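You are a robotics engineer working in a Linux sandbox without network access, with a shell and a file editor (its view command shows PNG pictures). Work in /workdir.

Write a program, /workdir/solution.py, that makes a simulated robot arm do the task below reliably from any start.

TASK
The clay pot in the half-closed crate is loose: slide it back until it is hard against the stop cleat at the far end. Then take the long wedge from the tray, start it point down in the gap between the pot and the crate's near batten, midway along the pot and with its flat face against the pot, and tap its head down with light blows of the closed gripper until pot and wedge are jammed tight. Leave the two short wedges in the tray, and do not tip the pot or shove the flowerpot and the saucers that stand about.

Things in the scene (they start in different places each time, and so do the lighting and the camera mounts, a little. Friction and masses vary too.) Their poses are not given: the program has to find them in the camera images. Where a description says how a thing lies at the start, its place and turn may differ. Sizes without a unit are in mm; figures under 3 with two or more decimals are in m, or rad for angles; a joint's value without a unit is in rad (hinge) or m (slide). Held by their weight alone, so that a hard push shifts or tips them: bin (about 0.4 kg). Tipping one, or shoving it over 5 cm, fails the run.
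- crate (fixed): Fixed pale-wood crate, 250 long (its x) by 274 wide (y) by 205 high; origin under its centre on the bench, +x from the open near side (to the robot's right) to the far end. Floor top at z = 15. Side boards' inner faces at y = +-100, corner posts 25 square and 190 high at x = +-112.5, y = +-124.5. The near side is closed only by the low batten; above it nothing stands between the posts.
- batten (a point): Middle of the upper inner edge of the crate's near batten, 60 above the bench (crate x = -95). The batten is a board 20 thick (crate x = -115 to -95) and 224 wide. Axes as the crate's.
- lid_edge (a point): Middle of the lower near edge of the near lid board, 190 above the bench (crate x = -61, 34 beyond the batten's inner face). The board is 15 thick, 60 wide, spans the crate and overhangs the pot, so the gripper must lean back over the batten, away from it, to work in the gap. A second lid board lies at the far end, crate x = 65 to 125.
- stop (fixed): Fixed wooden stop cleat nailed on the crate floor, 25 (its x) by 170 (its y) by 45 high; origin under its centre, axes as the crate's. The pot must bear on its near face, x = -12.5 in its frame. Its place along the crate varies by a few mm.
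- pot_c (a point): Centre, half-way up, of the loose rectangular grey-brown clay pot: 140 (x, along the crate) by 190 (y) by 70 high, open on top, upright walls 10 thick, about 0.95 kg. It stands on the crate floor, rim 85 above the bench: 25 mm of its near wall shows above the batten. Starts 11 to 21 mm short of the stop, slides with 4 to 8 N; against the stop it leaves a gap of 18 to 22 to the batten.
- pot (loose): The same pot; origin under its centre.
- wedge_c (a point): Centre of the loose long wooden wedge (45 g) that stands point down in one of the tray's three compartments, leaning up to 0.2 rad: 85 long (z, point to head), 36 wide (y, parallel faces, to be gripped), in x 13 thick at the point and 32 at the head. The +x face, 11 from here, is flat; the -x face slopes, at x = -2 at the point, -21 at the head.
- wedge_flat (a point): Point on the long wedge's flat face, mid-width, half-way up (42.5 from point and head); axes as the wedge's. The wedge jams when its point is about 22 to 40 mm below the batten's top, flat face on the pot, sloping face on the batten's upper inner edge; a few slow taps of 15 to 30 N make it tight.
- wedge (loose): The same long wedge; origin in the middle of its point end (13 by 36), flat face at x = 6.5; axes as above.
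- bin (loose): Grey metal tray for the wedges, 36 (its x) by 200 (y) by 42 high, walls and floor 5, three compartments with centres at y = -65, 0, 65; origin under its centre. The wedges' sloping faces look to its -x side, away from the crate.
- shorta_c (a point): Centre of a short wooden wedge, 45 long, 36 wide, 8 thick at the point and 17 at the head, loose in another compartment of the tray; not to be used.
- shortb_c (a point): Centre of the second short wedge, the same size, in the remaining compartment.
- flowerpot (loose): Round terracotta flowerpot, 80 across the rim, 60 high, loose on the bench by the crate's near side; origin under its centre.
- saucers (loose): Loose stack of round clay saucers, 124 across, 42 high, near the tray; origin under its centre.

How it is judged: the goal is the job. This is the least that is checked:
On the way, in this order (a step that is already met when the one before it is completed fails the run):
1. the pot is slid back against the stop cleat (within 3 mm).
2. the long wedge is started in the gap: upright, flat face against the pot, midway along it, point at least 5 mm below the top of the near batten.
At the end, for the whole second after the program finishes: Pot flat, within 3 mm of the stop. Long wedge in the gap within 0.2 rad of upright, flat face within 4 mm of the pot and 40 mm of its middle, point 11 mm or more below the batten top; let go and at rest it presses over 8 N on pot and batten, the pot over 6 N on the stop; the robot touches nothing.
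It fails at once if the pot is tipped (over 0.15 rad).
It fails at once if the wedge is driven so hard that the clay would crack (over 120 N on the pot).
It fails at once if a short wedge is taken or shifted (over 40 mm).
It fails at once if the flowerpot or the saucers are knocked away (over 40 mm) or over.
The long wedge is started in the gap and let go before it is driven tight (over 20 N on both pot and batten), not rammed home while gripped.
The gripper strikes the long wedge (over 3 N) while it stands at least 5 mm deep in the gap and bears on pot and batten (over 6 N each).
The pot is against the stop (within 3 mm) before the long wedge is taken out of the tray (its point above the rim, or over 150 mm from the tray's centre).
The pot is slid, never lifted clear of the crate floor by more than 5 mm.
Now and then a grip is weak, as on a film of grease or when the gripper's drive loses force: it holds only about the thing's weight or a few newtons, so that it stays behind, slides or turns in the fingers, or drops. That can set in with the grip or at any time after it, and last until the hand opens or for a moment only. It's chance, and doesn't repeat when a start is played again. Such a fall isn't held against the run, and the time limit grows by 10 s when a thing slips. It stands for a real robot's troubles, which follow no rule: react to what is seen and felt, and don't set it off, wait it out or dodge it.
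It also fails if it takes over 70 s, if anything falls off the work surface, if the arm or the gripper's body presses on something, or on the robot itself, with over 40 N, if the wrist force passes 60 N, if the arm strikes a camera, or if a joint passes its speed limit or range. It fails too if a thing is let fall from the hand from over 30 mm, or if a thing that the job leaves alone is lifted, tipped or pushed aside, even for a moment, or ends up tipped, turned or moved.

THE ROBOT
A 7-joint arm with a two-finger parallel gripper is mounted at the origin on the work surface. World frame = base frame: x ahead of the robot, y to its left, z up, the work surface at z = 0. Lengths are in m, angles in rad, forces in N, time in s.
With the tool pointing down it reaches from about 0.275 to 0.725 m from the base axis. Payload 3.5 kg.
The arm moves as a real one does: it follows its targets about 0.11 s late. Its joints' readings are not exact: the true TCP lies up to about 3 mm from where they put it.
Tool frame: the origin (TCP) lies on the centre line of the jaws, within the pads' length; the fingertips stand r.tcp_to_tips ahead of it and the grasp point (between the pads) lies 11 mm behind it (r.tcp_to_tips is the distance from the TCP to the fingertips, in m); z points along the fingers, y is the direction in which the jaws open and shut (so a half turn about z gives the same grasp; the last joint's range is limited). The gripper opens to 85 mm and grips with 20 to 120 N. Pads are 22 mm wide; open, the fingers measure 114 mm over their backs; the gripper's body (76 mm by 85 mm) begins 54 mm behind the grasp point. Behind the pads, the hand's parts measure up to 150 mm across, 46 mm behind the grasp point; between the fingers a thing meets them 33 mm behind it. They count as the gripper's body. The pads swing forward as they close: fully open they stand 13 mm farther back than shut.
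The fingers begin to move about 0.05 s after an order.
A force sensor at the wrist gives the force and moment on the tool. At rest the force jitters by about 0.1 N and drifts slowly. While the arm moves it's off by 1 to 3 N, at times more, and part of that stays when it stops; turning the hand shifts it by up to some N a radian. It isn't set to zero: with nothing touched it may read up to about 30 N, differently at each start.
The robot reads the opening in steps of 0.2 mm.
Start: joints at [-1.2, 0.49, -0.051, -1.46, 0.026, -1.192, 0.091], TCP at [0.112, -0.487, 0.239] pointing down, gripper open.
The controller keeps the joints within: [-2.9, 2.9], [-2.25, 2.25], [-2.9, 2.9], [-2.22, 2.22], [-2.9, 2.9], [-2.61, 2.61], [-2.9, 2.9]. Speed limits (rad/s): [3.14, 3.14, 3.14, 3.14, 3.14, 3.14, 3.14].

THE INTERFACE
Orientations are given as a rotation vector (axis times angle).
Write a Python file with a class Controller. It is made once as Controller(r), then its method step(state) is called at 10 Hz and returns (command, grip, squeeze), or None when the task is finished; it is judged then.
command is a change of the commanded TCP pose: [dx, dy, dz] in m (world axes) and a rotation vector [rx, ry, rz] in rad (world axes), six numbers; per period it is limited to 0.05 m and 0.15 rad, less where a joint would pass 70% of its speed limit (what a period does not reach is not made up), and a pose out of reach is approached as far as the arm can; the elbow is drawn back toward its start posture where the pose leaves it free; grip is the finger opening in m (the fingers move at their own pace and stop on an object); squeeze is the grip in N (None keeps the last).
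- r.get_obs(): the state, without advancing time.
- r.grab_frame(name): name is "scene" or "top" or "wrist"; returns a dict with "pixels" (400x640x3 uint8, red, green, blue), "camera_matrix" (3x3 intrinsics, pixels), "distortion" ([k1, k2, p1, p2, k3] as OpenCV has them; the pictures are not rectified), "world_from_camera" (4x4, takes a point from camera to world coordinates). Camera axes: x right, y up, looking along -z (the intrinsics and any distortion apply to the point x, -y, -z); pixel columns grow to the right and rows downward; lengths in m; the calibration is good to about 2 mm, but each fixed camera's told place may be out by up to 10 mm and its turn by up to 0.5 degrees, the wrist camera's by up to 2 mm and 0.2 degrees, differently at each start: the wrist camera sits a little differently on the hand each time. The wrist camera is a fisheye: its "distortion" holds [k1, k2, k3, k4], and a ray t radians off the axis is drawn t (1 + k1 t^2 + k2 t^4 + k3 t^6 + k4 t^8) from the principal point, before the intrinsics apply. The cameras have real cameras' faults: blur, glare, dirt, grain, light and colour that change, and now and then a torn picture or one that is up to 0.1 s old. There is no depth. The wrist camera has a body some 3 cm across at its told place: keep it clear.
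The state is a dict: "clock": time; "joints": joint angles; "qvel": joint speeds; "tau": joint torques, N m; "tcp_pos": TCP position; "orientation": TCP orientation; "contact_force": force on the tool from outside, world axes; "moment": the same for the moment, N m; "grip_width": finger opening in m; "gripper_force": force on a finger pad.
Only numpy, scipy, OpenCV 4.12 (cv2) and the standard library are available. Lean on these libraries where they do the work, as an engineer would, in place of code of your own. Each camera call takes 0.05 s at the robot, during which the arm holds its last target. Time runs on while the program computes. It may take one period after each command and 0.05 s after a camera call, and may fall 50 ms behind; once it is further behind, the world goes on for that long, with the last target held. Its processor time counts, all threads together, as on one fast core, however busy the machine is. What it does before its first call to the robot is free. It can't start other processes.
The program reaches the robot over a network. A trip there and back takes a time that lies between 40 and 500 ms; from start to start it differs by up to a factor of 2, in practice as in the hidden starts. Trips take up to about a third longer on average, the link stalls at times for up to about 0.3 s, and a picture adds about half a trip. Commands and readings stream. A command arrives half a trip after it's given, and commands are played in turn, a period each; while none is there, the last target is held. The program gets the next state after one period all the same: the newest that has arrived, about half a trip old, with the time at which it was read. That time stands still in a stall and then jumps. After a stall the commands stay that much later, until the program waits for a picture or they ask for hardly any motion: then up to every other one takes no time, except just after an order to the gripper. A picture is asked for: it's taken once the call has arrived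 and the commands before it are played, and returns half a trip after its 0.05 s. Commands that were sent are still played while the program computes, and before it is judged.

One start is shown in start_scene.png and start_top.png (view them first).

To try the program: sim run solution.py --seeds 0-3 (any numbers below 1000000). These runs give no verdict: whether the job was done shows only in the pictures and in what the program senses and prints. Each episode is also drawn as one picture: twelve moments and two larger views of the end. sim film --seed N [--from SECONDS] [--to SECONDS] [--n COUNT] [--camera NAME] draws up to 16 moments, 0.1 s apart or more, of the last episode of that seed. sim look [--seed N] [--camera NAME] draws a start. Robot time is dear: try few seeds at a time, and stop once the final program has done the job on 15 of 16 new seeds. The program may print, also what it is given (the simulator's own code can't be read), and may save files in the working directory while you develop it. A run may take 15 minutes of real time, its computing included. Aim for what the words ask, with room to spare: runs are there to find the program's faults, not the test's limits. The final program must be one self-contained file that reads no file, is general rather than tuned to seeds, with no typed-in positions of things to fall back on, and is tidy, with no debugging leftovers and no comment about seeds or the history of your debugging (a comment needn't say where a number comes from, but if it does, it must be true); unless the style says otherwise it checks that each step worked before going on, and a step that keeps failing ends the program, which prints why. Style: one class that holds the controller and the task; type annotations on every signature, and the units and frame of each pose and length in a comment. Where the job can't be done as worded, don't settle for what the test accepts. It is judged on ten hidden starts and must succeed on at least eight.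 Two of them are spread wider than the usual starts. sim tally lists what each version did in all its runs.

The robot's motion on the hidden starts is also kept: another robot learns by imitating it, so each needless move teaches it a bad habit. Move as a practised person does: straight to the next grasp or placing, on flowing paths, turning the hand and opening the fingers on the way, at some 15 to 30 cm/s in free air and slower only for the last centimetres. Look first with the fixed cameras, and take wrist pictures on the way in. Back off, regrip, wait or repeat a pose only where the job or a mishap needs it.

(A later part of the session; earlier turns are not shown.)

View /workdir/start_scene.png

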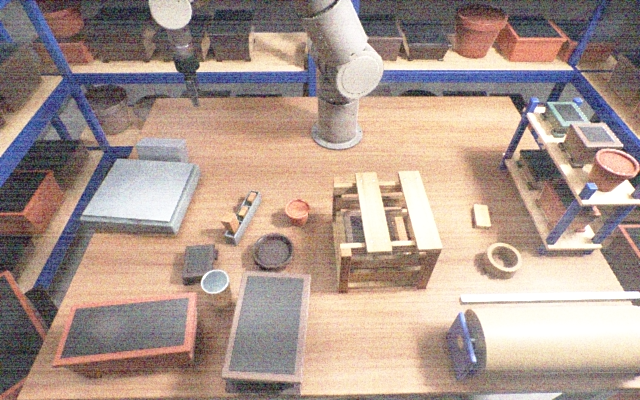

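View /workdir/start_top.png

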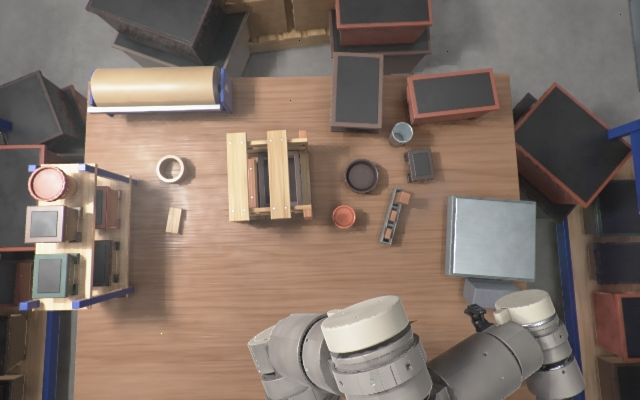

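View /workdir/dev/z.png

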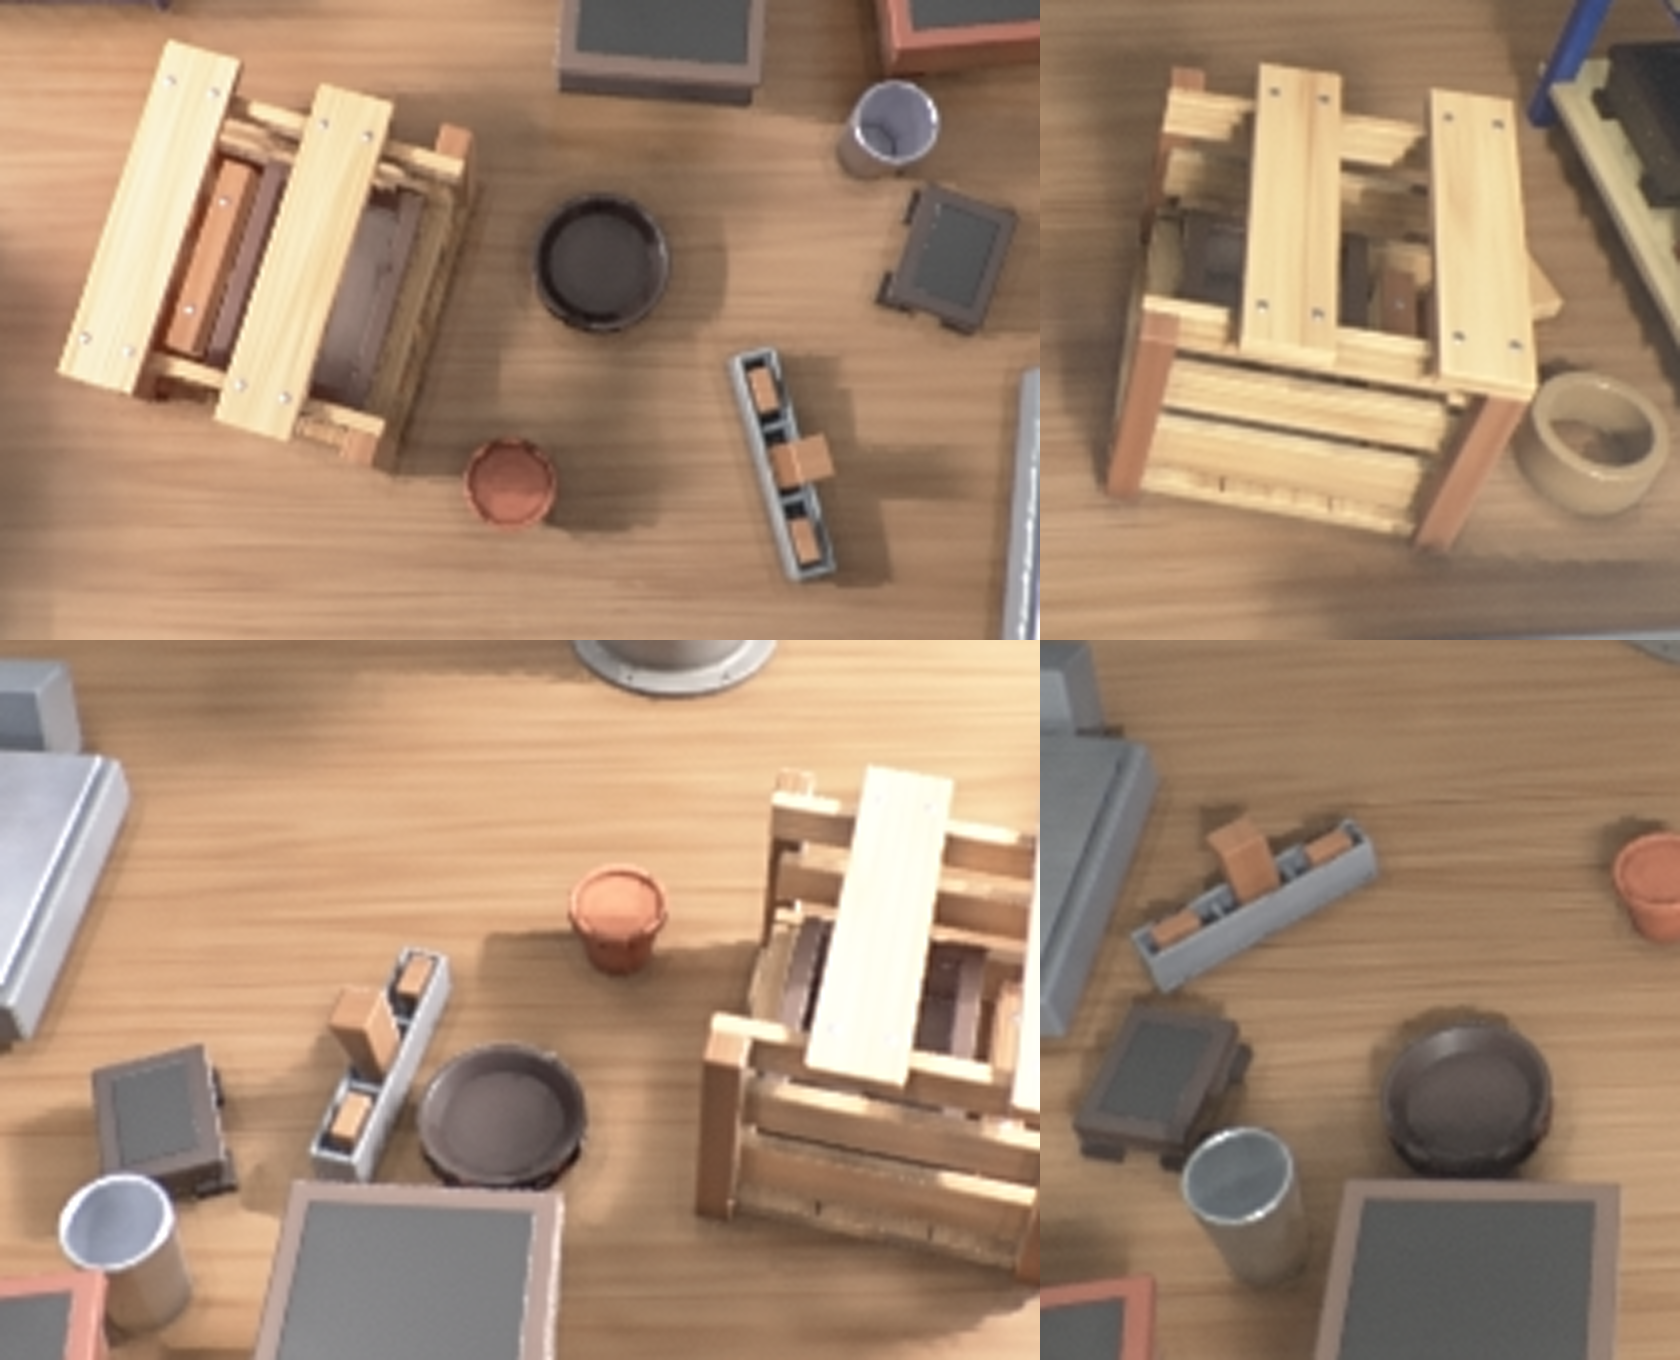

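```bash
cd /workdir; cat > dev/v0.py <<'E'
import pickle,cv2,numpy as np,glob,time
from scipy.spatial.transform import Rotation as Rot
cv2.setNumThreads(1)
def project(f,P):
    T=f['world_from_camera']; q=(P-T[:3,3])@T[:3,:3]*[1,-1,-1]
    z=np.maximum(q[...,2],1e-3); x=q[...,0]/z; y=q[...,1]/z; r2=x*x+y*y; d=f['distortion']
    if len(d)==4:
        r=np.sqrt(r2)+1e-9;t=np.arctan(r);t2=t*t;s=t*(1+t2*(d[0]+t2*(d[1]+t2*(d[2]+t2*d[3]))))/r
        u,v=x*s,y*s
    else:
        r2=np.minimum(r2,1.5);s=1+r2*(d[0]+r2*(d[1]+r2*d[4]))
        u=x*s+2*d[2]*x*y+d[3]*(r2+2*x*x); v=y*s+d[2]*(r2+2*y*y)+2*d[3]*x*y
    K=f['camera_matrix']
    return np.stack([K[0,0]*u+K[0,2],K[1,1]*v+K[1,2]],-1)
def plan_view(f,img,c,half,z,cell):
    a=np.arange(-half,half+cell/2,cell)
    X,Y=np.meshgrid(c[0]+a,c[1]+a)
    uv=project(f,np.stack([X,Y,np.full_like(X,z)],-1)).astype(np.float32)
    return cv2.remap(img,uv,None,cv2.INTER_LINEAR,borderMode=cv2.BORDER_REPLICATE)
def search(frames,feat,rects,c,half,z,cell,yaws):
    views=[plan_view(f,feat(f),c,half,z,cell) for f in frames]
    n=views[0].shape[0];m=(n-1)/2;best=(-9,)
    for yaw in yaws:
        cs,sn=np.cos(yaw),np.sin(yaw)
        M=np.array([[cs,-sn,m-cs*m+sn*m],[sn,cs,m-sn*m-cs*m]])
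        tot=0;each=[]
        for v in views:
            w=cv2.warpAffine(v,M,(n,n),flags=cv2.INTER_LINEAR|cv2.WARP_INVERSE_MAP,borderMode=cv2.BORDER_REPLICATE)
            gx=cv2.Sobel(w,cv2.CV_32F,1,0);gy=cv2.Sobel(w,cv2.CV_32F,0,1)
            mag=cv2.magnitude(gx,gy); mag+=2*float(np.median(mag[n//4:-n//4:4,n//4:-n//4:4]))+1e-3
            gx/=mag;gy/=mag
            s=np.zeros((n,n),np.float32);L=0
            for x0,x1,hy in rects:
                ly=int(hy/cell)*2+1; lx=int((x1-x0)/2/cell)*2+1
                a=cv2.boxFilter(gx,-1,(1,ly),normalize=False);b=cv2.boxFilter(gy,-1,(lx,1),normalize=False)
                i0,i1,im,j=[round(t/cell) for t in (x0,x1,(x0+x1)/2,hy)]
                s+=np.roll(a,-i0,1)-np.roll(a,-i1,1)+np.roll(np.roll(b,j,0)-np.roll(b,-j,0),-im,1)
                L+=2*(lx+ly)
            s/=L;each.append(s)
            tot=tot+cv2.dilate(s,np.ones((7,7),np.uint8))
        _,val,_,loc=cv2.minMaxLoc(tot)
        if val>best[0]: best=(val,yaw,loc,each,M)
    val,yaw,(i,j),each,M=best
    ps=[];vs=[]
    for s in each:
        _,v,_,l=cv2.minMaxLoc(s[j-3:j+4,i-3:i+4]);vs.append(v)
        ps.append(np.array(c)+(M@[i-3+l[0],j-3+l[1],1]-m)*cell)
    return yaw,ps,vs
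def bright(f):
    p=f['pixels'].astype(np.float32); return cv2.GaussianBlur(p[...,1]+p[...,2]*.5,(0,0),.8)
def grey(f):
    p=cv2.GaussianBlur(f['pixels'].astype(np.float32),(0,0),.8); return (p[...,2]-p[...,0])/(p[...,2]+p[...,0]+30)
if __name__=='__main__':
  ims=[]
  for fn in sorted(glob.glob('/workdir/dev/data/c*.pkl')):
    d=pickle.load(open(fn,'rb'));fr=[d['top'],d['scene']]
    t=time.time()
    yaw,ps,vs=search(fr,bright,[(-.061,-.001,.1245),(.065,.125,.137)],(.52,.12),.42,.205,.004,np.pi/2+np.arange(-.7,.71,.05))
    t1=time.time()
    yaw2,ps2,vs2=search(fr,grey,[(-.018,.018,.1)],(.5,-.22),.36,.042,.004,np.pi/2+np.arange(-1.3,1.31,.06))
    print(fn[-7:],np.round([yaw-np.pi/2,*ps[0],*ps[1],*vs,t1-t],3),np.round([yaw2-np.pi/2,*ps2[0],*ps2[1],*vs2,time.time()-t1],3))
E
python3 dev/v0.py
```

```text
c00.pkl [-0.25   0.528  0.102  0.507  0.103  0.734  0.727  0.046] [-0.82   0.438 -0.289  0.444 -0.278  0.448  0.63   0.04 ]
c01.pkl [0.05  0.499 0.055 0.503 0.059 0.758 0.761 0.043] [0.02  0.447 0.051 0.422 0.071 0.619 0.61  0.038]
c02.pkl [0.25  0.679 0.078 0.663 0.078 0.751 0.777 0.042] [-0.22   0.436 -0.267  0.454 -0.259  0.344  0.687  0.036]
c03.pkl [-0.3    0.487  0.31   0.498  0.294  0.728  0.718  0.042] [-0.94   0.401 -0.362  0.434 -0.367  0.426  0.729  0.038]
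c04.pkl [-0.25   0.577  0.118  0.569  0.12   0.761  0.765  0.041] [-0.1    0.327 -0.504  0.317 -0.519  0.696  0.44   0.037]
c05.pkl [-0.1    0.569  0.123  0.573  0.127  0.759  0.775  0.043] [-0.1    0.337 -0.521  0.334 -0.517  0.541  0.516  0.037]
c06.pkl [-0.15   0.545  0.234  0.533  0.231  0.677  0.763  0.041] [-0.1    0.406 -0.516  0.429 -0.522  0.727  0.339  0.038]
c07.pkl [-0.2    0.603  0.209  0.604  0.213  0.758  0.787  0.043] [-0.76   0.514 -0.206  0.525 -0.183  0.597  0.671  0.039]
c08.pkl [-0.25   0.578  0.138  0.595  0.138  0.78   0.773  0.042] [-0.1    0.338 -0.517  0.345 -0.518  0.656  0.497  0.037]
c09.pkl [-0.1    0.482  0.22   0.483  0.228  0.78   0.784  0.042] [-0.28   0.52  -0.367  0.528 -0.353  0.585  0.66   0.038]
c10.pkl [-0.05   0.497  0.057  0.481  0.058  0.673  0.747  0.042] [-0.04   0.489  0.097  0.465  0.102  0.482  0.405  0.037]
c11.pkl [-0.3    0.505  0.058  0.515  0.05   0.581  0.785  0.042] [-0.1    0.402 -0.52   0.396 -0.531  0.7    0.428  0.038]
c12.pkl [-0.2    0.621  0.218  0.636  0.211  0.744  0.782  0.042] [-0.1    0.41  -0.513  0.433 -0.523  0.596  0.334  0.037]
c13.pkl [-0.15   0.655  0.104  0.646  0.097  0.782  0.797  0.043] [-0.4    0.573 -0.294  0.573 -0.294  0.385  0.681  0.038]
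c14.pkl [0.2   0.669 0.089 0.666 0.084 0.723 0.79  0.042] [-0.1    0.414 -0.513  0.431 -0.511  0.621  0.349  0.038]
c15.pkl [-0.1    0.512  0.237  0.515  0.233  0.705  0.721  0.044] [-0.1    0.338 -0.509  0.339 -0.505  0.673  0.61   0.039]
```

```bash
cd /workdir; cat > dev/v1.py <<'E'
from v0 import *
def box(x0,x1,y0,y1,z0,z1): return np.array([[x,y,z] for z in (z0,z1) for x,y in ((x0,y0),(x1,y0),(x1,y1),(x0,y1))])*1e-3
def pose(x,y,z,yaw,pitch=0):
    T=np.eye(4);T[:3,:3]=Rot.from_euler('ZY',[yaw,pitch]).as_matrix();T[:3,3]=x,y,z;return T
def tf(T,P): return P@T[:3,:3].T+T[:3,3]
def sil(eye,T,slot,c,cell,n,z=.042):
    im=np.zeros((n,n),np.uint8)
    parts=[(box(-18,18,-100,100,0,42),255)]
    for k in (-1,0,1):
        parts.append((box(-11,6,65*k-18,65*k+18,42,50),0))
        if k==slot:
            b=box(-13,8,65*k-18,65*k+18,42,90);b[4:,0]+=np.array([-16,-5,-5,-16])*1e-3;parts.append((b,0))
    for b,v in parts:
        P=tf(T,b);Q=eye[:2]+(P[:,:2]-eye[:2])*((eye[2]-z)/(eye[2]-P[:,2]))[:,None]
        cv2.fillConvexPoly(im,cv2.convexHull(np.int32((((Q-c)/cell)+(n-1)/2)*16)),v,cv2.LINE_AA,4)
    return cv2.GaussianBlur(im.astype(np.float32),(0,0),.8)
def tray_search(fr,c,half,cell,yaws,slots,tol):
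    c=np.array(c)
    views=[plan_view(f,grey(f),c,half,.042,cell) for f in fr]
    k=int(.07/cell)|1
    views=[cv2.morphologyEx(v,cv2.MORPH_TOPHAT,cv2.getStructuringElement(cv2.MORPH_ELLIPSE,(k,k))) for v in views]
    n=int(.25/cell)|1;res=[]
    for yaw in yaws:
      for slot in slots:
        each=[]
        for f,v in zip(fr,views):
            t=sil(f['world_from_camera'][:3,3],pose(*c,0,yaw),slot,c,cell,n)
            m=cv2.dilate((t>128).astype(np.float32),np.ones((int(.036/cell)|1,)*2))
            t=(t-(t*m).sum()/m.sum())*m; t/=np.linalg.norm(t)
            num=cv2.matchTemplate(v,t,cv2.TM_CCORR)
            a=cv2.matchTemplate(v,m,cv2.TM_CCORR);b=cv2.matchTemplate(v*v,m,cv2.TM_CCORR)
            each.append(num/np.sqrt(np.maximum(b-a*a/m.sum(),0)+1e-5*m.sum()))
        r=int(tol/cell)
        tot=sum(cv2.dilate(s,np.ones((2*r+1,)*2,np.uint8)) for s in each)
        _,val,_,(i,j)=cv2.minMaxLoc(tot);ps=[];vs=[]
        for s in each:
            i0,j0=max(i-r,0),max(j-r,0)
            _,v,_,l=cv2.minMaxLoc(s[j0:j+r+1,i0:i+r+1]);vs.append(v)
            ps.append(c+(np.array([i0+l[0],j0+l[1]])-(s.shape[0]-1)/2)*cell)
        res.append((val,yaw,slot,ps,vs))
    return sorted(res,key=lambda t:-t[0])
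if __name__=='__main__':
  for fn in sorted(glob.glob('/workdir/dev/data/c*.pkl')):
    d=pickle.load(open(fn,'rb'));fr=[d['top'],d['scene']]
    t=time.time()
    r=tray_search(fr,(.5,-.25),.37,.005,np.pi/2+np.arange(-1.4,1.41,.1),[None],.011)
    t1=time.time();val,yaw,slot,ps,vs=r[0]
    r2=tray_search(fr,np.mean(ps,0),.15,.003,yaw+np.arange(-.08,.081,.04),[-1,0,1],.012)
    v2,y2,s2,p2,vs2=r2[0]
    print(fn[-7:],np.round([yaw-np.pi/2,*vs,next(q[0] for q in r if np.linalg.norm(q[3][0]-ps[0])>.06),t1-t],2),np.round([y2-np.pi/2,s2,*p2[0],*p2[1],*vs2,v2-next(q[0] for q in r2 if q[2]!=s2),time.time()-t1],3))
E
cd dev; python3 v1.py
```

```text
c00.pkl [-0.8   0.84  0.94  0.79  0.05] [-0.84   0.     0.439 -0.29   0.418 -0.29   0.871  0.927  0.09   0.054]
c01.pkl [0.2  0.91 0.75 0.89 0.04] [ 0.2    0.     0.505 -0.298  0.511 -0.289  0.912  0.814  0.103  0.055]
c02.pkl [-0.2   0.84  0.87  0.9   0.04] [-0.24   0.     0.434 -0.286  0.428 -0.277  0.889  0.887  0.066  0.053]
c03.pkl [-0.9   0.84  0.92  0.71  0.04] [-0.94   0.     0.388 -0.374  0.404 -0.386  0.877  0.931  0.046  0.053]
c04.pkl [0.3  0.86 0.77 0.77 0.04] [ 0.26   0.     0.418 -0.304  0.415 -0.31   0.908  0.846  0.1    0.054]
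c05.pkl [-0.3   0.85  0.72  0.94  0.04] [-0.3    0.     0.604 -0.29   0.61  -0.288  0.882  0.734  0.113  0.054]
c06.pkl [0.   0.85 0.74 0.72 0.04] [ 0.    -1.     0.51  -0.229  0.513 -0.236  0.892  0.848  0.134  0.055]
c07.pkl [-0.8   0.84  0.88  0.76  0.04] [-0.76  -1.     0.516 -0.206  0.507 -0.196  0.896  0.899  0.119  0.054]
c08.pkl [-0.3   0.85  0.78  1.    0.04] [-0.26   0.     0.549 -0.248  0.561 -0.244  0.905  0.817  0.075  0.055]
c09.pkl [-0.3   0.89  0.85  1.13  0.04] [-0.26   0.     0.516 -0.386  0.522 -0.38   0.915  0.862  0.047  0.055]
c10.pkl [-0.6   0.75  0.68  1.11  0.04] [-0.56   1.     0.594 -0.24   0.579 -0.238  0.813  0.74   0.118  0.055]
c11.pkl [-0.3   0.66  0.83  0.86  0.04] [-0.3    0.     0.47  -0.169  0.476 -0.178  0.756  0.885  0.094  0.054]
c12.pkl [-0.1   0.82  0.76  0.79  0.04] [-0.06   0.     0.384 -0.234  0.398 -0.24   0.86   0.841  0.092  0.053]
c13.pkl [-0.4   0.86  0.89  0.97  0.04] [-0.4    1.     0.566 -0.312  0.554 -0.316  0.913  0.923  0.113  0.053]
c14.pkl [-0.4   0.83  0.82  0.82  0.04] [-0.4    0.     0.53  -0.21   0.533 -0.21   0.877  0.856  0.097  0.053]
c15.pkl [-0.4   0.84  0.85  0.87  0.04] [-0.4    0.     0.507 -0.252  0.507 -0.252  0.878  0.895  0.099  0.054]
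```

```bash
cd /workdir; mkdir -p dev/e1; (sed '/^if __name__/,$d' dev/v0.py; sed '/^if __name__/,$d;/^from v0/d' dev/v1.py; cat <<'E'
import os
def hand(yaw,lean):
    return (Rot.from_euler('ZY',[yaw,-lean])*Rot.from_matrix(np.diag([-1.,1,-1])))
class Controller:
    def __init__(s,r):
        s.r=r;s.g=s.task();s.grip=0.;s.log=[];s.pics=[]
    def step(s,st):
        s.st=st
        try: d=next(s.g)
        except StopIteration:
            k=len(os.listdir('/workdir/dev/e1'));pickle.dump((s.log,s.pics,s.info),open(f'/workdir/dev/e1/r{k}.pkl','wb'));return None
        s.log.append((st,s.p.copy(),s.R));return d,s.grip,40
    def to(s,p,R):
        d=np.r_[p-s.p,(R*s.R.inv()).as_rotvec()];s.p=p;s.R=R;return d
    def move(s,p,R,v=.2):
        p0,R0=s.p,s.R;w=(R*R0.inv()).as_rotvec();n=int(max(np.linalg.norm(p-p0)/v,np.linalg.norm(w)/.6)*10)+3
        for i in range(1,n+1):
            u=i/n;u=u*u*(3-2*u);yield s.to(p0+(p-p0)*u,Rot.from_rotvec(w*u)*R0)
    def hold(s,n):
        for i in range(n): yield np.zeros(6)
    def pic(s,tag):
        yield from s.hold(3)
        f=s.r.grab_frame('wrist');s.pics.append((tag,f,s.r.get_obs()))
    def task(s):
        s.p=s.st['tcp_pos'].copy();s.R=Rot.from_rotvec(s.st['orientation'])
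        fr=[s.r.grab_frame('top'),s.r.grab_frame('scene')]
        yaw,ps,vs=search(fr,bright,[(-.061,-.001,.1245),(.065,.125,.137)],(.52,.12),.42,.205,.004,np.pi/2+np.arange(-.7,.71,.05))
        C=pose(*np.mean(ps,0),0,yaw)
        val,y2,slot,ps,vs=tray_search(fr,(.5,-.25),.37,.005,np.pi/2+np.arange(-1.4,1.41,.1),[None],.011)[0]
        val,y2,slot,ps,vs=tray_search(fr,np.mean(ps,0),.15,.003,y2+np.arange(-.08,.081,.04),[-1,0,1],.012)[0]
        B=pose(*np.mean(ps,0),0,y2);s.info=(C,B,slot,fr)
        R=hand(yaw,.44)
        for q in ([-.22,0,.19],[-.16,0,.12],[-.135,0,.079]):
            yield from s.move(tf(C,np.array(q)),R);yield from s.pic('crate')
        f0=s.st['contact_force'];x=-.135
        while x<-.05 and -(s.st['contact_force']-f0)@C[:3,0]<14:
            x+=.001;yield s.to(tf(C,np.array([x,0,.079])),R)
        yield from s.pic('pushed')
        s.grip=.06
        yield from s.hold(0)
        s.grip=0
        yield from s.move(tf(C,np.array([-.15,0,.14])),R);yield from s.pic('after')
        s.grip=.06
        R=hand(y2,.55)
        for q in ([-.06,.065*slot,.17],[-.04,.065*slot,.125]):
            yield from s.move(tf(B,np.array(q)),R);yield from s.pic('tray')
E
) > dev/e1.py; sim run dev/e1.py --seeds 0-2
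cat > dev/s1.py <<'E'
import pickle,cv2,numpy as np,sys
np.set_printoptions(precision=2,suppress=True,linewidth=200)
log,pics,info=pickle.load(open(f'/workdir/dev/e1/r{sys.argv[1]}.pkl','rb'))
ims=[f['pixels'][...,::-1] for t,f,o in pics];ims+= [ims[0]*0]*(9-len(ims))
cv2.imwrite('/workdir/dev/z.png',np.vstack([np.hstack(ims[i*3:i*3+3]) for i in range(3)]))
C=info[0]
if len(sys.argv)>2:
  for st,p,R in log: print(round(st['clock'],2),(p-C[:3,3])@C[:3,:3]*1e3,(st['tcp_pos']-C[:3,3])@C[:3,:3]*1e3,(st['contact_force']-log[0][0]['contact_force'])@C[:3,:3],st['joints'],round(st['grip_width']*1e3,1))
E
python3 dev/s1.py 0 1
```

View /workdir/dev/z.png

```text
seed 0: ran (17.52 s, 0.12 s of it while the program computed)
  peaks (forces smoothed over 0.04 s; joint_speed as a share of its limit): {'wrist_N': 20.48, 'joint_speed': 0.2}
seed 1: ran (19.01 s, 0.12 s of it while the program computed)
  peaks (forces smoothed over 0.04 s; joint_speed as a share of its limit): {'wrist_N': 21.72, 'joint_speed': 0.21}
seed 2: ran (14.17 s, 0.12 s of it while the program computed)
  peaks (forces smoothed over 0.04 s; joint_speed as a share of its limit): {'wrist_N': 28.8, 'joint_speed': 0.7}
seed 0 drawn, picture: /workdir/pics/film_19_0.png
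seed 1 drawn, picture: /workdir/pics/film_19_1.png
seed 2 drawn, picture: /workdir/pics/film_19_2.png
3 run
0.0 [-406.12  679.27  236.95] [-406.5   680.66  237.04] [0. 0. 0.] [-1.2   0.49 -0.05 -1.47  0.03 -1.19  0.09] 85.5
0.55 [-405.    675.2   236.67] [-406.5   680.68  237.07] [-0.04  0.12 -0.25] [-1.2   0.49 -0.05 -1.47  0.03 -1.19  0.09] 84.9
0.64 [-403.19  668.6   236.21] [-406.48  680.52  237.11] [ 0.21  0.33 -0.02] [-1.2   0.49 -0.05 -1.47  0.03 -1.19  0.09] 73.2
0.75 [-400.73  659.62  235.59] [-406.66  677.46  237.45] [-0.61  0.16 -0.2 ] [-1.19  0.49 -0.05 -1.47  0.03 -1.19  0.1 ] 57.8
0.85 [-397.66  648.41  234.81] [-405.93  671.99  237.92] [-0.25  0.36  0.06] [-1.18  0.49 -0.05 -1.47  0.03 -1.2   0.11] 42.7
0.93 [-394.02  635.11  233.89] [-405.09  665.68  238.31] [-0.31  0.8  -0.03] [-1.17  0.49 -0.05 -1.47  0.03 -1.2   0.12] 29.6
1.05 [-389.84  619.88  232.84] [-402.56  653.56  237.99] [-0.73  0.29  0.29] [-1.15  0.49 -0.05 -1.47  0.03 -1.2   0.15] 11.0
1.15 [-385.18  602.86  231.67] [-398.62  640.76  236.7 ] [-0.72  0.68  1.13] [-1.12  0.49 -0.04 -1.47  0.03 -1.21  0.17] 0.2
1.25 [-380.07  584.2   230.38] [-394.59  626.34  235.76] [-0.48  0.51 -0.66] [-1.1   0.49 -0.04 -1.47  0.03 -1.22  0.2 ] 0.0
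1.35 [-374.55  564.06  228.98] [-390.36  610.26  235.28] [-0.29  1.31 -1.28] [-1.07  0.49 -0.03 -1.47  0.03 -1.22  0.24] 0.0
1.44 [-368.66  542.57  227.5 ] [-385.64  594.31  234.71] [-0.11  0.43 -0.77] [-1.04  0.49 -0.03 -1.47  0.03 -1.23  0.27] 0.0
1.54 [-362.45  519.9   225.93] [-379.25  575.11  232.72] [ 0.81  0.08 -1.67] [-1.01  0.49 -0.02 -1.47  0.03 -1.24  0.31] 0.0
1.65 [-355.95  496.18  224.29] [-373.21  552.48  231.2 ] [-0.03  0.47 -0.26] [-0.97  0.5  -0.01 -1.46  0.03 -1.26  0.35] 0.0
1.75 [-349.21  471.57  222.59] [-367.21  530.3   229.68] [-0.98  0.53 -0.47] [-0.94  0.51  0.   -1.45  0.03 -1.27  0.39] 0.0
1.84 [-342.26  446.21  220.84] [-361.4   509.02  228.17] [-0.57 -1.06 -0.57] [-0.91  0.51  0.02 -1.44  0.04 -1.29  0.44] 0.0
1.95 [-335.15  420.26  219.05] [-354.24  482.82  226.31] [ 0.36  1.85 -0.15] [-0.87  0.53  0.03 -1.42  0.04 -1.31  0.48] 0.0
2.03 [-327.92  393.87  217.22] [-348.59  462.02  224.82] [ 0.42  0.12 -0.2 ] [-0.84  0.54  0.05 -1.4   0.04 -1.32  0.52] 0.0
2.15 [-320.6   367.17  215.38] [-340.99  434.24  222.83] [-0.54  0.95 -0.59] [-0.81  0.56  0.07 -1.37  0.05 -1.34  0.57] 0.0
2.23 [-313.25  340.33  213.52] [-335.08  412.71  221.3 ] [ 0.59  0.42 -0.75] [-0.78  0.58  0.09 -1.34  0.05 -1.36  0.61] 0.0
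2.34 [-305.89  313.49  211.67] [-327.2   383.84  219.17] [-0.15 -0.07 -0.17] [-0.75  0.6   0.11 -1.3   0.05 -1.39  0.66] 0.0
2.45 [-298.58  286.79  209.82] [-319.26  354.9   217.02] [-0.28  0.86 -0.53] [-0.72  0.63  0.14 -1.26  0.05 -1.42  0.72] 0.0
2.54 [-291.35  260.39  208.  ] [-312.28  330.09  215.18] [-0.32 -0.01  0.5 ] [-0.7   0.66  0.16 -1.21  0.05 -1.45  0.76] 0.0
2.65 [-284.24  234.44  206.2 ] [-303.69  300.58  212.97] [ 0.24 -0.09 -1.2 ] [-0.67  0.69  0.19 -1.15  0.05 -1.48  0.81] 0.0
2.75 [-277.29  209.09  204.45] [-296.49  274.18  211.  ] [ 0.74  0.01 -1.81] [-0.65  0.72  0.23 -1.09  0.04 -1.51  0.85] 0.0
2.85 [-270.55  184.48  202.75] [-289.28  248.05  209.03] [ 0.67  0.75 -0.6 ] [-0.63  0.76  0.26 -1.02  0.04 -1.55  0.9 ] 0.0
2.94 [-264.05  160.76  201.11] [-282.82  224.55  207.26] [ 0.25 -0.03 -0.53] [-0.61  0.8   0.29 -0.96  0.02 -1.59  0.94] 0.0
3.04 [-257.84  138.09  199.54] [-275.95  199.55  205.37] [-1.32 -0.72  0.18] [-0.59  0.84  0.33 -0.88  0.01 -1.63  0.98] 0.0
3.14 [-251.95  116.6   198.06] [-269.33  175.32  203.59] [-1.12  0.31  0.05] [-0.57  0.89  0.38 -0.79 -0.02 -1.68  1.02] 0.0
3.23 [-246.43   96.46  196.67] [-263.57  153.93  202.08] [-2.48 -0.05 -0.98] [-0.56  0.93  0.43 -0.69 -0.05 -1.74  1.06] 0.0
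3.33 [-241.32   77.8   195.38] [-257.8   131.61  200.73] [-1.42 -0.83 -0.25] [-0.53  0.99  0.5  -0.57 -0.11 -1.81  1.1 ] 0.0
3.45 [-236.65   60.78  194.2 ] [-252.97  106.8   199.88] [-0.88 -0.39  1.84] [-0.51  1.07  0.67 -0.39 -0.26 -1.93  1.14] 0.0
3.54 [-232.48   45.55  193.15] [-244.24   91.51  192.22] [ 0.98 -3.18 -1.23] [-0.51  1.11  0.86 -0.31 -0.42 -2.    1.17] 0.0
3.65 [-228.84   32.25  192.23] [-240.82   84.92  186.94] [-1.18  0.29 -0.68] [-0.57  1.11  1.1  -0.36 -0.6  -2.03  1.22] 0.0
3.74 [-225.76   21.04  191.45] [-237.88   79.88  184.14] [-0.93  0.11 -0.33] [-0.62  1.13  1.3  -0.41 -0.75 -2.05  1.27] 0.0
3.85 [-223.3    12.06  190.83] [-233.82   74.24  178.41] [-0.2   0.54  0.53] [-0.67  1.17  1.54 -0.45 -0.94 -2.1   1.31] 0.0
3.94 [-221.5     5.46  190.38] [-229.33   69.    174.15] [-0.27 -1.01 -0.38] [-0.7   1.21  1.74 -0.48 -1.11 -2.15  1.33] 0.0
4.04 [-220.38    1.39  190.1 ] [-222.47   62.46  171.28] [-0.92 -1.44 -1.3 ] [-0.71  1.26  1.9  -0.5  -1.25 -2.18  1.35] 0.0
4.15 [-220.   -0.  190.] [-217.41   57.93  169.13] [ 0.41 -0.02 -0.85] [-0.71  1.28  1.96 -0.5  -1.3  -2.19  1.36] 0.0
4.23 [-220.   -0.  190.] [-216.9    57.24  169.2 ] [-0.47  0.45 -0.41] [-0.71  1.28  1.96 -0.5  -1.31 -2.19  1.36] 0.0
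4.34 [-220.   -0.  190.] [-215.28   55.5   169.32] [-0.31 -0.47 -0.91] [-0.71  1.28  1.96 -0.51 -1.31 -2.19  1.36] 0.0
4.45 [-220.   -0.  190.] [-214.41   54.28  170.1 ] [ 0.04 -0.35 -0.46] [-0.71  1.28  1.96 -0.51 -1.31 -2.19  1.36] 0.0
4.54 [-216.68   -0.    186.12] [-214.72   54.14  170.6 ] [-0.52  0.14 -0.5 ] [-0.71  1.27  1.96 -0.51 -1.31 -2.19  1.36] 0.0
4.73 [-208.1    -0.    176.12] [-213.93   53.39  171.26] [-0.3  -0.31 -0.28] [-0.71  1.27  1.96 -0.51 -1.31 -2.19  1.37] 0.0
4.73 [-196.38   -0.    162.45] [-213.93   53.39  171.26] [-0.3  -0.31 -0.28] [-0.71  1.27  1.96 -0.51 -1.31 -2.19  1.37] 0.0
4.97 [-183.62   -0.    147.55] [-212.87   54.16  168.56] [-1.96  1.94 -1.37] [-0.78  1.3   1.99 -0.67 -1.25 -2.17  1.46] 0.0
5.08 [-171.9    -0.    133.88] [-205.48   49.67  165.61] [ 0.05 -1.39  0.11] [-0.8   1.3   1.97 -0.74 -1.19 -2.13  1.53] 0.0
5.17 [-163.32   -0.    123.88] [-198.64   51.    154.32] [-1.6   0.87 -0.57] [-0.84  1.3   1.92 -0.86 -1.11 -2.07  1.59] 0.0
5.27 [-160.   -0.  120.] [-186.02   52.41  137.6 ] [-0.14 -0.66 -0.68] [-0.87  1.29  1.85 -0.96 -1.03 -1.99  1.64] 0.0
5.37 [-160.   -0.  120.] [-173.53   53.13  122.84] [ 0.48  0.01 -1.65] [-0.89  1.28  1.79 -1.04 -0.97 -1.92  1.67] 0.0
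5.47 [-160.   -0.  120.] [-161.67   53.68  109.88] [-0.18 -0.14 -1.41] [-0.89  1.26  1.71 -1.1  -0.91 -1.84  1.68] 0.0
5.58 [-160.   -0.  120.] [-156.04   54.56  102.88] [ 0.93  0.37 -0.96] [-0.88  1.24  1.65 -1.12 -0.87 -1.79  1.68] 0.0
5.67 [-157.4    -0.    115.74] [-154.53   55.19  100.87] [-0.43  0.05 -1.04] [-0.87  1.22  1.6  -1.11 -0.83 -1.76  1.66] 0.0
6.0 [-151.2    -0.    105.57] [-154.06   54.07  102.05] [-0.45 -0.03  0.13] [-0.83  1.16  1.47 -1.07 -0.74 -1.71  1.61] 0.0
6.09 [-143.8     0.     93.43] [-152.25   53.74   98.88] [-0.61  0.8  -0.44] [-0.82  1.16  1.45 -1.07 -0.72 -1.69  1.6 ] 0.0
6.2 [-137.6    -0.     83.26] [-148.81   53.04   91.83] [-0.31 -0.59 -0.33] [-0.81  1.15  1.39 -1.07 -0.69 -1.65  1.59] 0.0
6.29 [-135.   -0.   79.] [-143.03   53.11   81.95] [-0.89 -0.3  -0.56] [-0.79  1.14  1.34 -1.09 -0.66 -1.61  1.58] 0.0
6.39 [-135.   -0.   79.] [-134.99   53.63   70.35] [ 0.31  0.16 -2.08] [-0.77  1.14  1.29 -1.1  -0.63 -1.57  1.56] 0.0
6.49 [-135.   -0.   79.] [-129.8    54.18   62.42] [-8.92 -0.4  19.61] [-0.75  1.13  1.24 -1.11 -0.6  -1.54  1.55] -0.0
6.59 [-135.   -0.   79.] [-130.39   54.28   60.76] [-8.82 -1.15  6.84] [-0.73  1.12  1.2  -1.1  -0.58 -1.52  1.53] -0.0
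6.7 [-134.   -0.   79.] [-130.38   54.33   60.37] [-7.18 -0.54  5.12] [-0.71  1.11  1.16 -1.08 -0.55 -1.52  1.51] -0.0
6.92 [-133.    0.   79.] [-130.32   54.3    60.39] [-6.57 -0.05  4.52] [-0.69  1.1   1.11 -1.06 -0.51 -1.51  1.49] -0.0
7.02 [-132.   -0.   79.] [-130.22   54.32   60.31] [-9.31 -0.43  7.22] [-0.68  1.1   1.1  -1.05 -0.5  -1.51  1.48] -0.0
7.12 [-131.   -0.   79.] [-130.15   54.35   60.35] [-10.29  -0.91   6.15] [-0.66  1.1   1.07 -1.04 -0.48 -1.5   1.47] -0.0
7.22 [-130.    0.   79.] [-130.05   54.38   60.37] [-12.61  -1.04   5.85] [-0.65  1.09  1.04 -1.02 -0.46 -1.5   1.45] -0.0
7.33 [-129.   -0.   79.] [-129.95   54.39   60.38] [-15.08  -1.14   6.02] [-0.63  1.09  1.01 -1.01 -0.44 -1.49  1.44] -0.0
7.42 [-128.   -0.   79.] [-129.89   54.4    60.38] [-17.13  -1.64   6.  ] [-0.62  1.08  0.98 -1.   -0.42 -1.49  1.43] -0.0
7.52 [-127.    0.   79.] [-129.82   54.43   60.39] [-19.13  -1.94   6.04] [-0.61  1.08  0.96 -0.99 -0.4  -1.48  1.42] -0.0
7.61 [-126.   -0.   79.] [-129.74   54.44   60.4 ] [-21.12  -2.32   6.46] [-0.6   1.08  0.94 -0.98 -0.39 -1.48  1.41] -0.0
7.72 [-126.   -0.   79.] [-129.67   54.46   60.41] [-23.35  -2.45   5.77] [-0.59  1.08  0.91 -0.98 -0.37 -1.48  1.4 ] -0.0
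7.83 [-126.   -0.   79.] [-129.61   54.48   60.41] [-25.3   -2.67   6.08] [-0.57  1.08  0.89 -0.97 -0.36 -1.47  1.39] -0.0
7.92 [-126.   -0.   79.] [-129.57   54.49   60.42] [-26.15  -2.97   5.54] [-0.57  1.08  0.87 -0.96 -0.35 -1.47  1.39] -0.0
8.02 [-127.78    0.     83.52] [-129.56   54.46   60.44] [-25.47  -2.12   4.33] [-0.56  1.08  0.86 -0.95 -0.33 -1.47  1.38] -0.0
8.25 [-132.22   -0.     94.81] [-129.54   54.41   60.52] [-24.5   -0.73   0.44] [-0.54  1.08  0.83 -0.93 -0.31 -1.47  1.37] -0.0
8.36 [-138.    -0.   109.5] [-129.52   54.61   61.1 ] [-22.93  -6.53 -20.59] [-0.54  1.08  0.82 -0.93 -0.31 -1.48  1.36] -0.0
8.45 [-143.78    0.    124.19] [-126.43   55.96   68.24] [ 0.58  0.37 -0.95] [-0.53  1.08  0.82 -0.91 -0.29 -1.51  1.35] -0.0
8.55 [-148.22   -0.    135.48] [-125.19   54.43   81.64] [ 1.47 -1.56 -1.61] [-0.52  1.07  0.82 -0.87 -0.28 -1.54  1.35] 0.0
8.65 [-150.   -0.  140.] [-133.72   54.6    96.56] [-1.23 -0.02 -0.53] [-0.52  1.06  0.82 -0.83 -0.28 -1.58  1.34] 0.0
8.74 [-150.   -0.  140.] [-139.12   54.28  108.21] [-0.7  -1.04 -1.25] [-0.52  1.06  0.82 -0.8  -0.28 -1.62  1.34] 0.0
8.85 [-150.   -0.  140.] [-142.03   53.56  117.58] [-0.56  0.4   0.2 ] [-0.51  1.05  0.82 -0.77 -0.28 -1.65  1.33] 0.0
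8.95 [-150.   -0.  140.] [-142.65   52.82  120.82] [-0.25 -0.04 -0.74] [-0.51  1.05  0.82 -0.75 -0.27 -1.66  1.33] 0.0
9.06 [-151.06    1.93  140.17] [-143.12   53.32  121.54] [-0.38  0.01 -0.7 ] [-0.5   1.05  0.8  -0.75 -0.27 -1.66  1.33] 0.0
9.28 [-154.1     7.49  140.64] [-143.93   53.24  121.81] [-0.54 -0.4  -0.96] [-0.49  1.06  0.79 -0.73 -0.26 -1.66  1.32] 0.0
9.38 [-158.94   16.32  141.4 ] [-143.99   54.31  121.52] [-0.21 -0.45 -0.02] [-0.49  1.06  0.78 -0.74 -0.25 -1.66  1.32] 13.3
9.48 [-165.39   28.1   142.41] [-145.22   58.32  120.17] [ 0.22 -0.61 -1.32] [-0.5   1.05  0.76 -0.75 -0.23 -1.65  1.31] 29.6
9.58 [-173.25   42.47  143.64] [-149.25   66.07  121.34] [-0.77 -0.89 -1.14] [-0.51  1.03  0.73 -0.79 -0.2  -1.63  1.3 ] 44.5
9.62 [-182.35   59.08  145.06] [-151.38   69.33  121.89] [-0.52 -0.1  -1.09] [-0.51  1.02  0.72 -0.8  -0.19 -1.62  1.3 ] 49.4
9.78 [-192.49   77.59  146.65] [-162.84   88.95  124.12] [-0.68  0.56 -1.22] [-0.55  0.99  0.67 -0.88 -0.13 -1.57  1.28] 59.9
9.88 [-203.48   97.66  148.36] [-170.01  100.64  125.39] [ 0.07 -0.24 -0.94] [-0.57  0.97  0.64 -0.91 -0.1  -1.55  1.27] 59.9
9.98 [-215.13  118.93  150.19] [-177.44  116.76  126.75] [0.38 0.   0.15] [-0.59  0.94  0.61 -0.97 -0.06 -1.52  1.25] 59.9
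10.07 [-227.25  141.07  152.08] [-188.3   135.    128.32] [-1.26  0.29  0.11] [-0.62  0.92  0.58 -1.01 -0.03 -1.49  1.23] 59.9
10.18 [-239.66  163.73  154.02] [-199.6   155.18  130.41] [-0.62 -0.05 -0.44] [-0.65  0.89  0.54 -1.06  0.01 -1.47  1.2 ] 59.9
10.28 [-252.16  186.56  155.98] [-211.37  176.56  132.4 ] [-1.5   0.13 -0.75] [-0.69  0.87  0.51 -1.1   0.04 -1.45  1.17] 59.9
10.38 [-264.57  209.22  157.92] [-224.7   200.69  134.57] [-0.15  0.81 -0.4 ] [-0.73  0.84  0.48 -1.14  0.07 -1.44  1.14] 59.9
10.48 [-276.69  231.36  159.81] [-237.21  223.36  136.61] [-0.26  0.98 -0.81] [-0.77  0.83  0.46 -1.17  0.1  -1.43  1.11] 59.9
10.58 [-288.34  252.63  161.64] [-249.75  246.13  138.63] [-0.78 -0.3  -0.89] [-0.81  0.81  0.43 -1.2   0.12 -1.43  1.08] 59.9
10.68 [-299.33  272.7   163.35] [-262.34  268.4   140.52] [-0.15 -0.12 -1.45] [-0.85  0.8   0.41 -1.22  0.14 -1.43  1.06] 59.9
10.78 [-309.47  291.21  164.94] [-273.77  288.14  142.12] [-0.83 -0.15 -0.88] [-0.88  0.79  0.39 -1.23  0.15 -1.43  1.03] 59.9
10.88 [-318.56  307.82  166.36] [-286.2   310.99  144.09] [-1.28  1.69  0.23] [-0.92  0.79  0.38 -1.24  0.16 -1.44  1.01] 59.9
10.98 [-326.43  322.19  167.59] [-297.01  330.64  145.75] [-0.32  0.14 -0.81] [-0.96  0.79  0.36 -1.24  0.17 -1.45  0.99] 59.9
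11.07 [-332.88  333.96  168.6 ] [-305.54  347.62  146.92] [-1.21  0.76  0.41] [-0.99  0.79  0.35 -1.24  0.18 -1.46  0.97] 59.9
11.18 [-337.72  342.8   169.36] [-313.59  364.21  148.47] [-0.13  1.32 -1.16] [-1.02  0.79  0.34 -1.23  0.19 -1.47  0.96] 59.9
11.28 [-340.76  348.36  169.83] [-322.19  377.75  150.69] [-0.23  0.99  0.07] [-1.05  0.79  0.33 -1.23  0.19 -1.48  0.95] 59.9
11.38 [-341.82  350.29  170.  ] [-328.82  389.76  151.07] [-2.09  1.57 -1.31] [-1.07  0.79  0.33 -1.22  0.19 -1.49  0.94] 59.9
11.48 [-341.82  350.29  170.  ] [-332.87  397.71  151.13] [-0.76  1.32 -0.81] [-1.09  0.8   0.33 -1.21  0.19 -1.5   0.93] 59.9
11.57 [-341.82  350.29  170.  ] [-335.2   401.95  151.32] [-1.3   1.07 -1.  ] [-1.09  0.8   0.32 -1.21  0.19 -1.5   0.93] 59.9
11.68 [-341.82  350.29  170.  ] [-335.9   403.22  151.47] [-0.94  1.21 -0.89] [-1.09  0.8   0.32 -1.21  0.19 -1.5   0.92] 59.9
11.78 [-339.98  349.31  165.32] [-335.75  403.02  151.55] [-0.58  0.48 -0.76] [-1.09  0.8   0.32 -1.21  0.19 -1.5   0.92] 59.9
12.03 [-335.6   346.97  154.16] [-336.21  403.82  151.5 ] [-0.82  0.7  -0.83] [-1.09  0.8   0.32 -1.21  0.19 -1.5   0.92] 59.9
12.12 [-330.38  344.19  140.84] [-336.7   403.21  149.96] [-1.42  0.59 -0.53] [-1.09  0.8   0.32 -1.21  0.2  -1.5   0.92] 59.9
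12.22 [-326.    341.85  129.68] [-333.9   401.27  141.58] [-2.66 -0.15  0.06] [-1.09  0.81  0.31 -1.22  0.2  -1.47  0.92] 59.9
12.33 [-324.17  340.88  125.  ] [-326.74  398.52  127.31] [-0.86  0.22 -0.57] [-1.08  0.82  0.31 -1.25  0.2  -1.44  0.91] 59.9
12.42 [-324.17  340.88  125.  ] [-322.17  396.42  116.93] [-0.19  0.89 -0.6 ] [-1.07  0.83  0.3  -1.27  0.21 -1.41  0.9 ] 59.9
12.53 [-324.17  340.88  125.  ] [-318.14  394.71  108.1 ] [-1.26  0.55 -1.86] [-1.06  0.84  0.3  -1.29  0.21 -1.39  0.9 ] 59.9
12.63 [-324.17  340.88  125.  ] [-318.08  394.29  106.37] [-1.21  0.95 -0.78] [-1.06  0.84  0.29 -1.29  0.21 -1.38  0.9 ] 59.9
```

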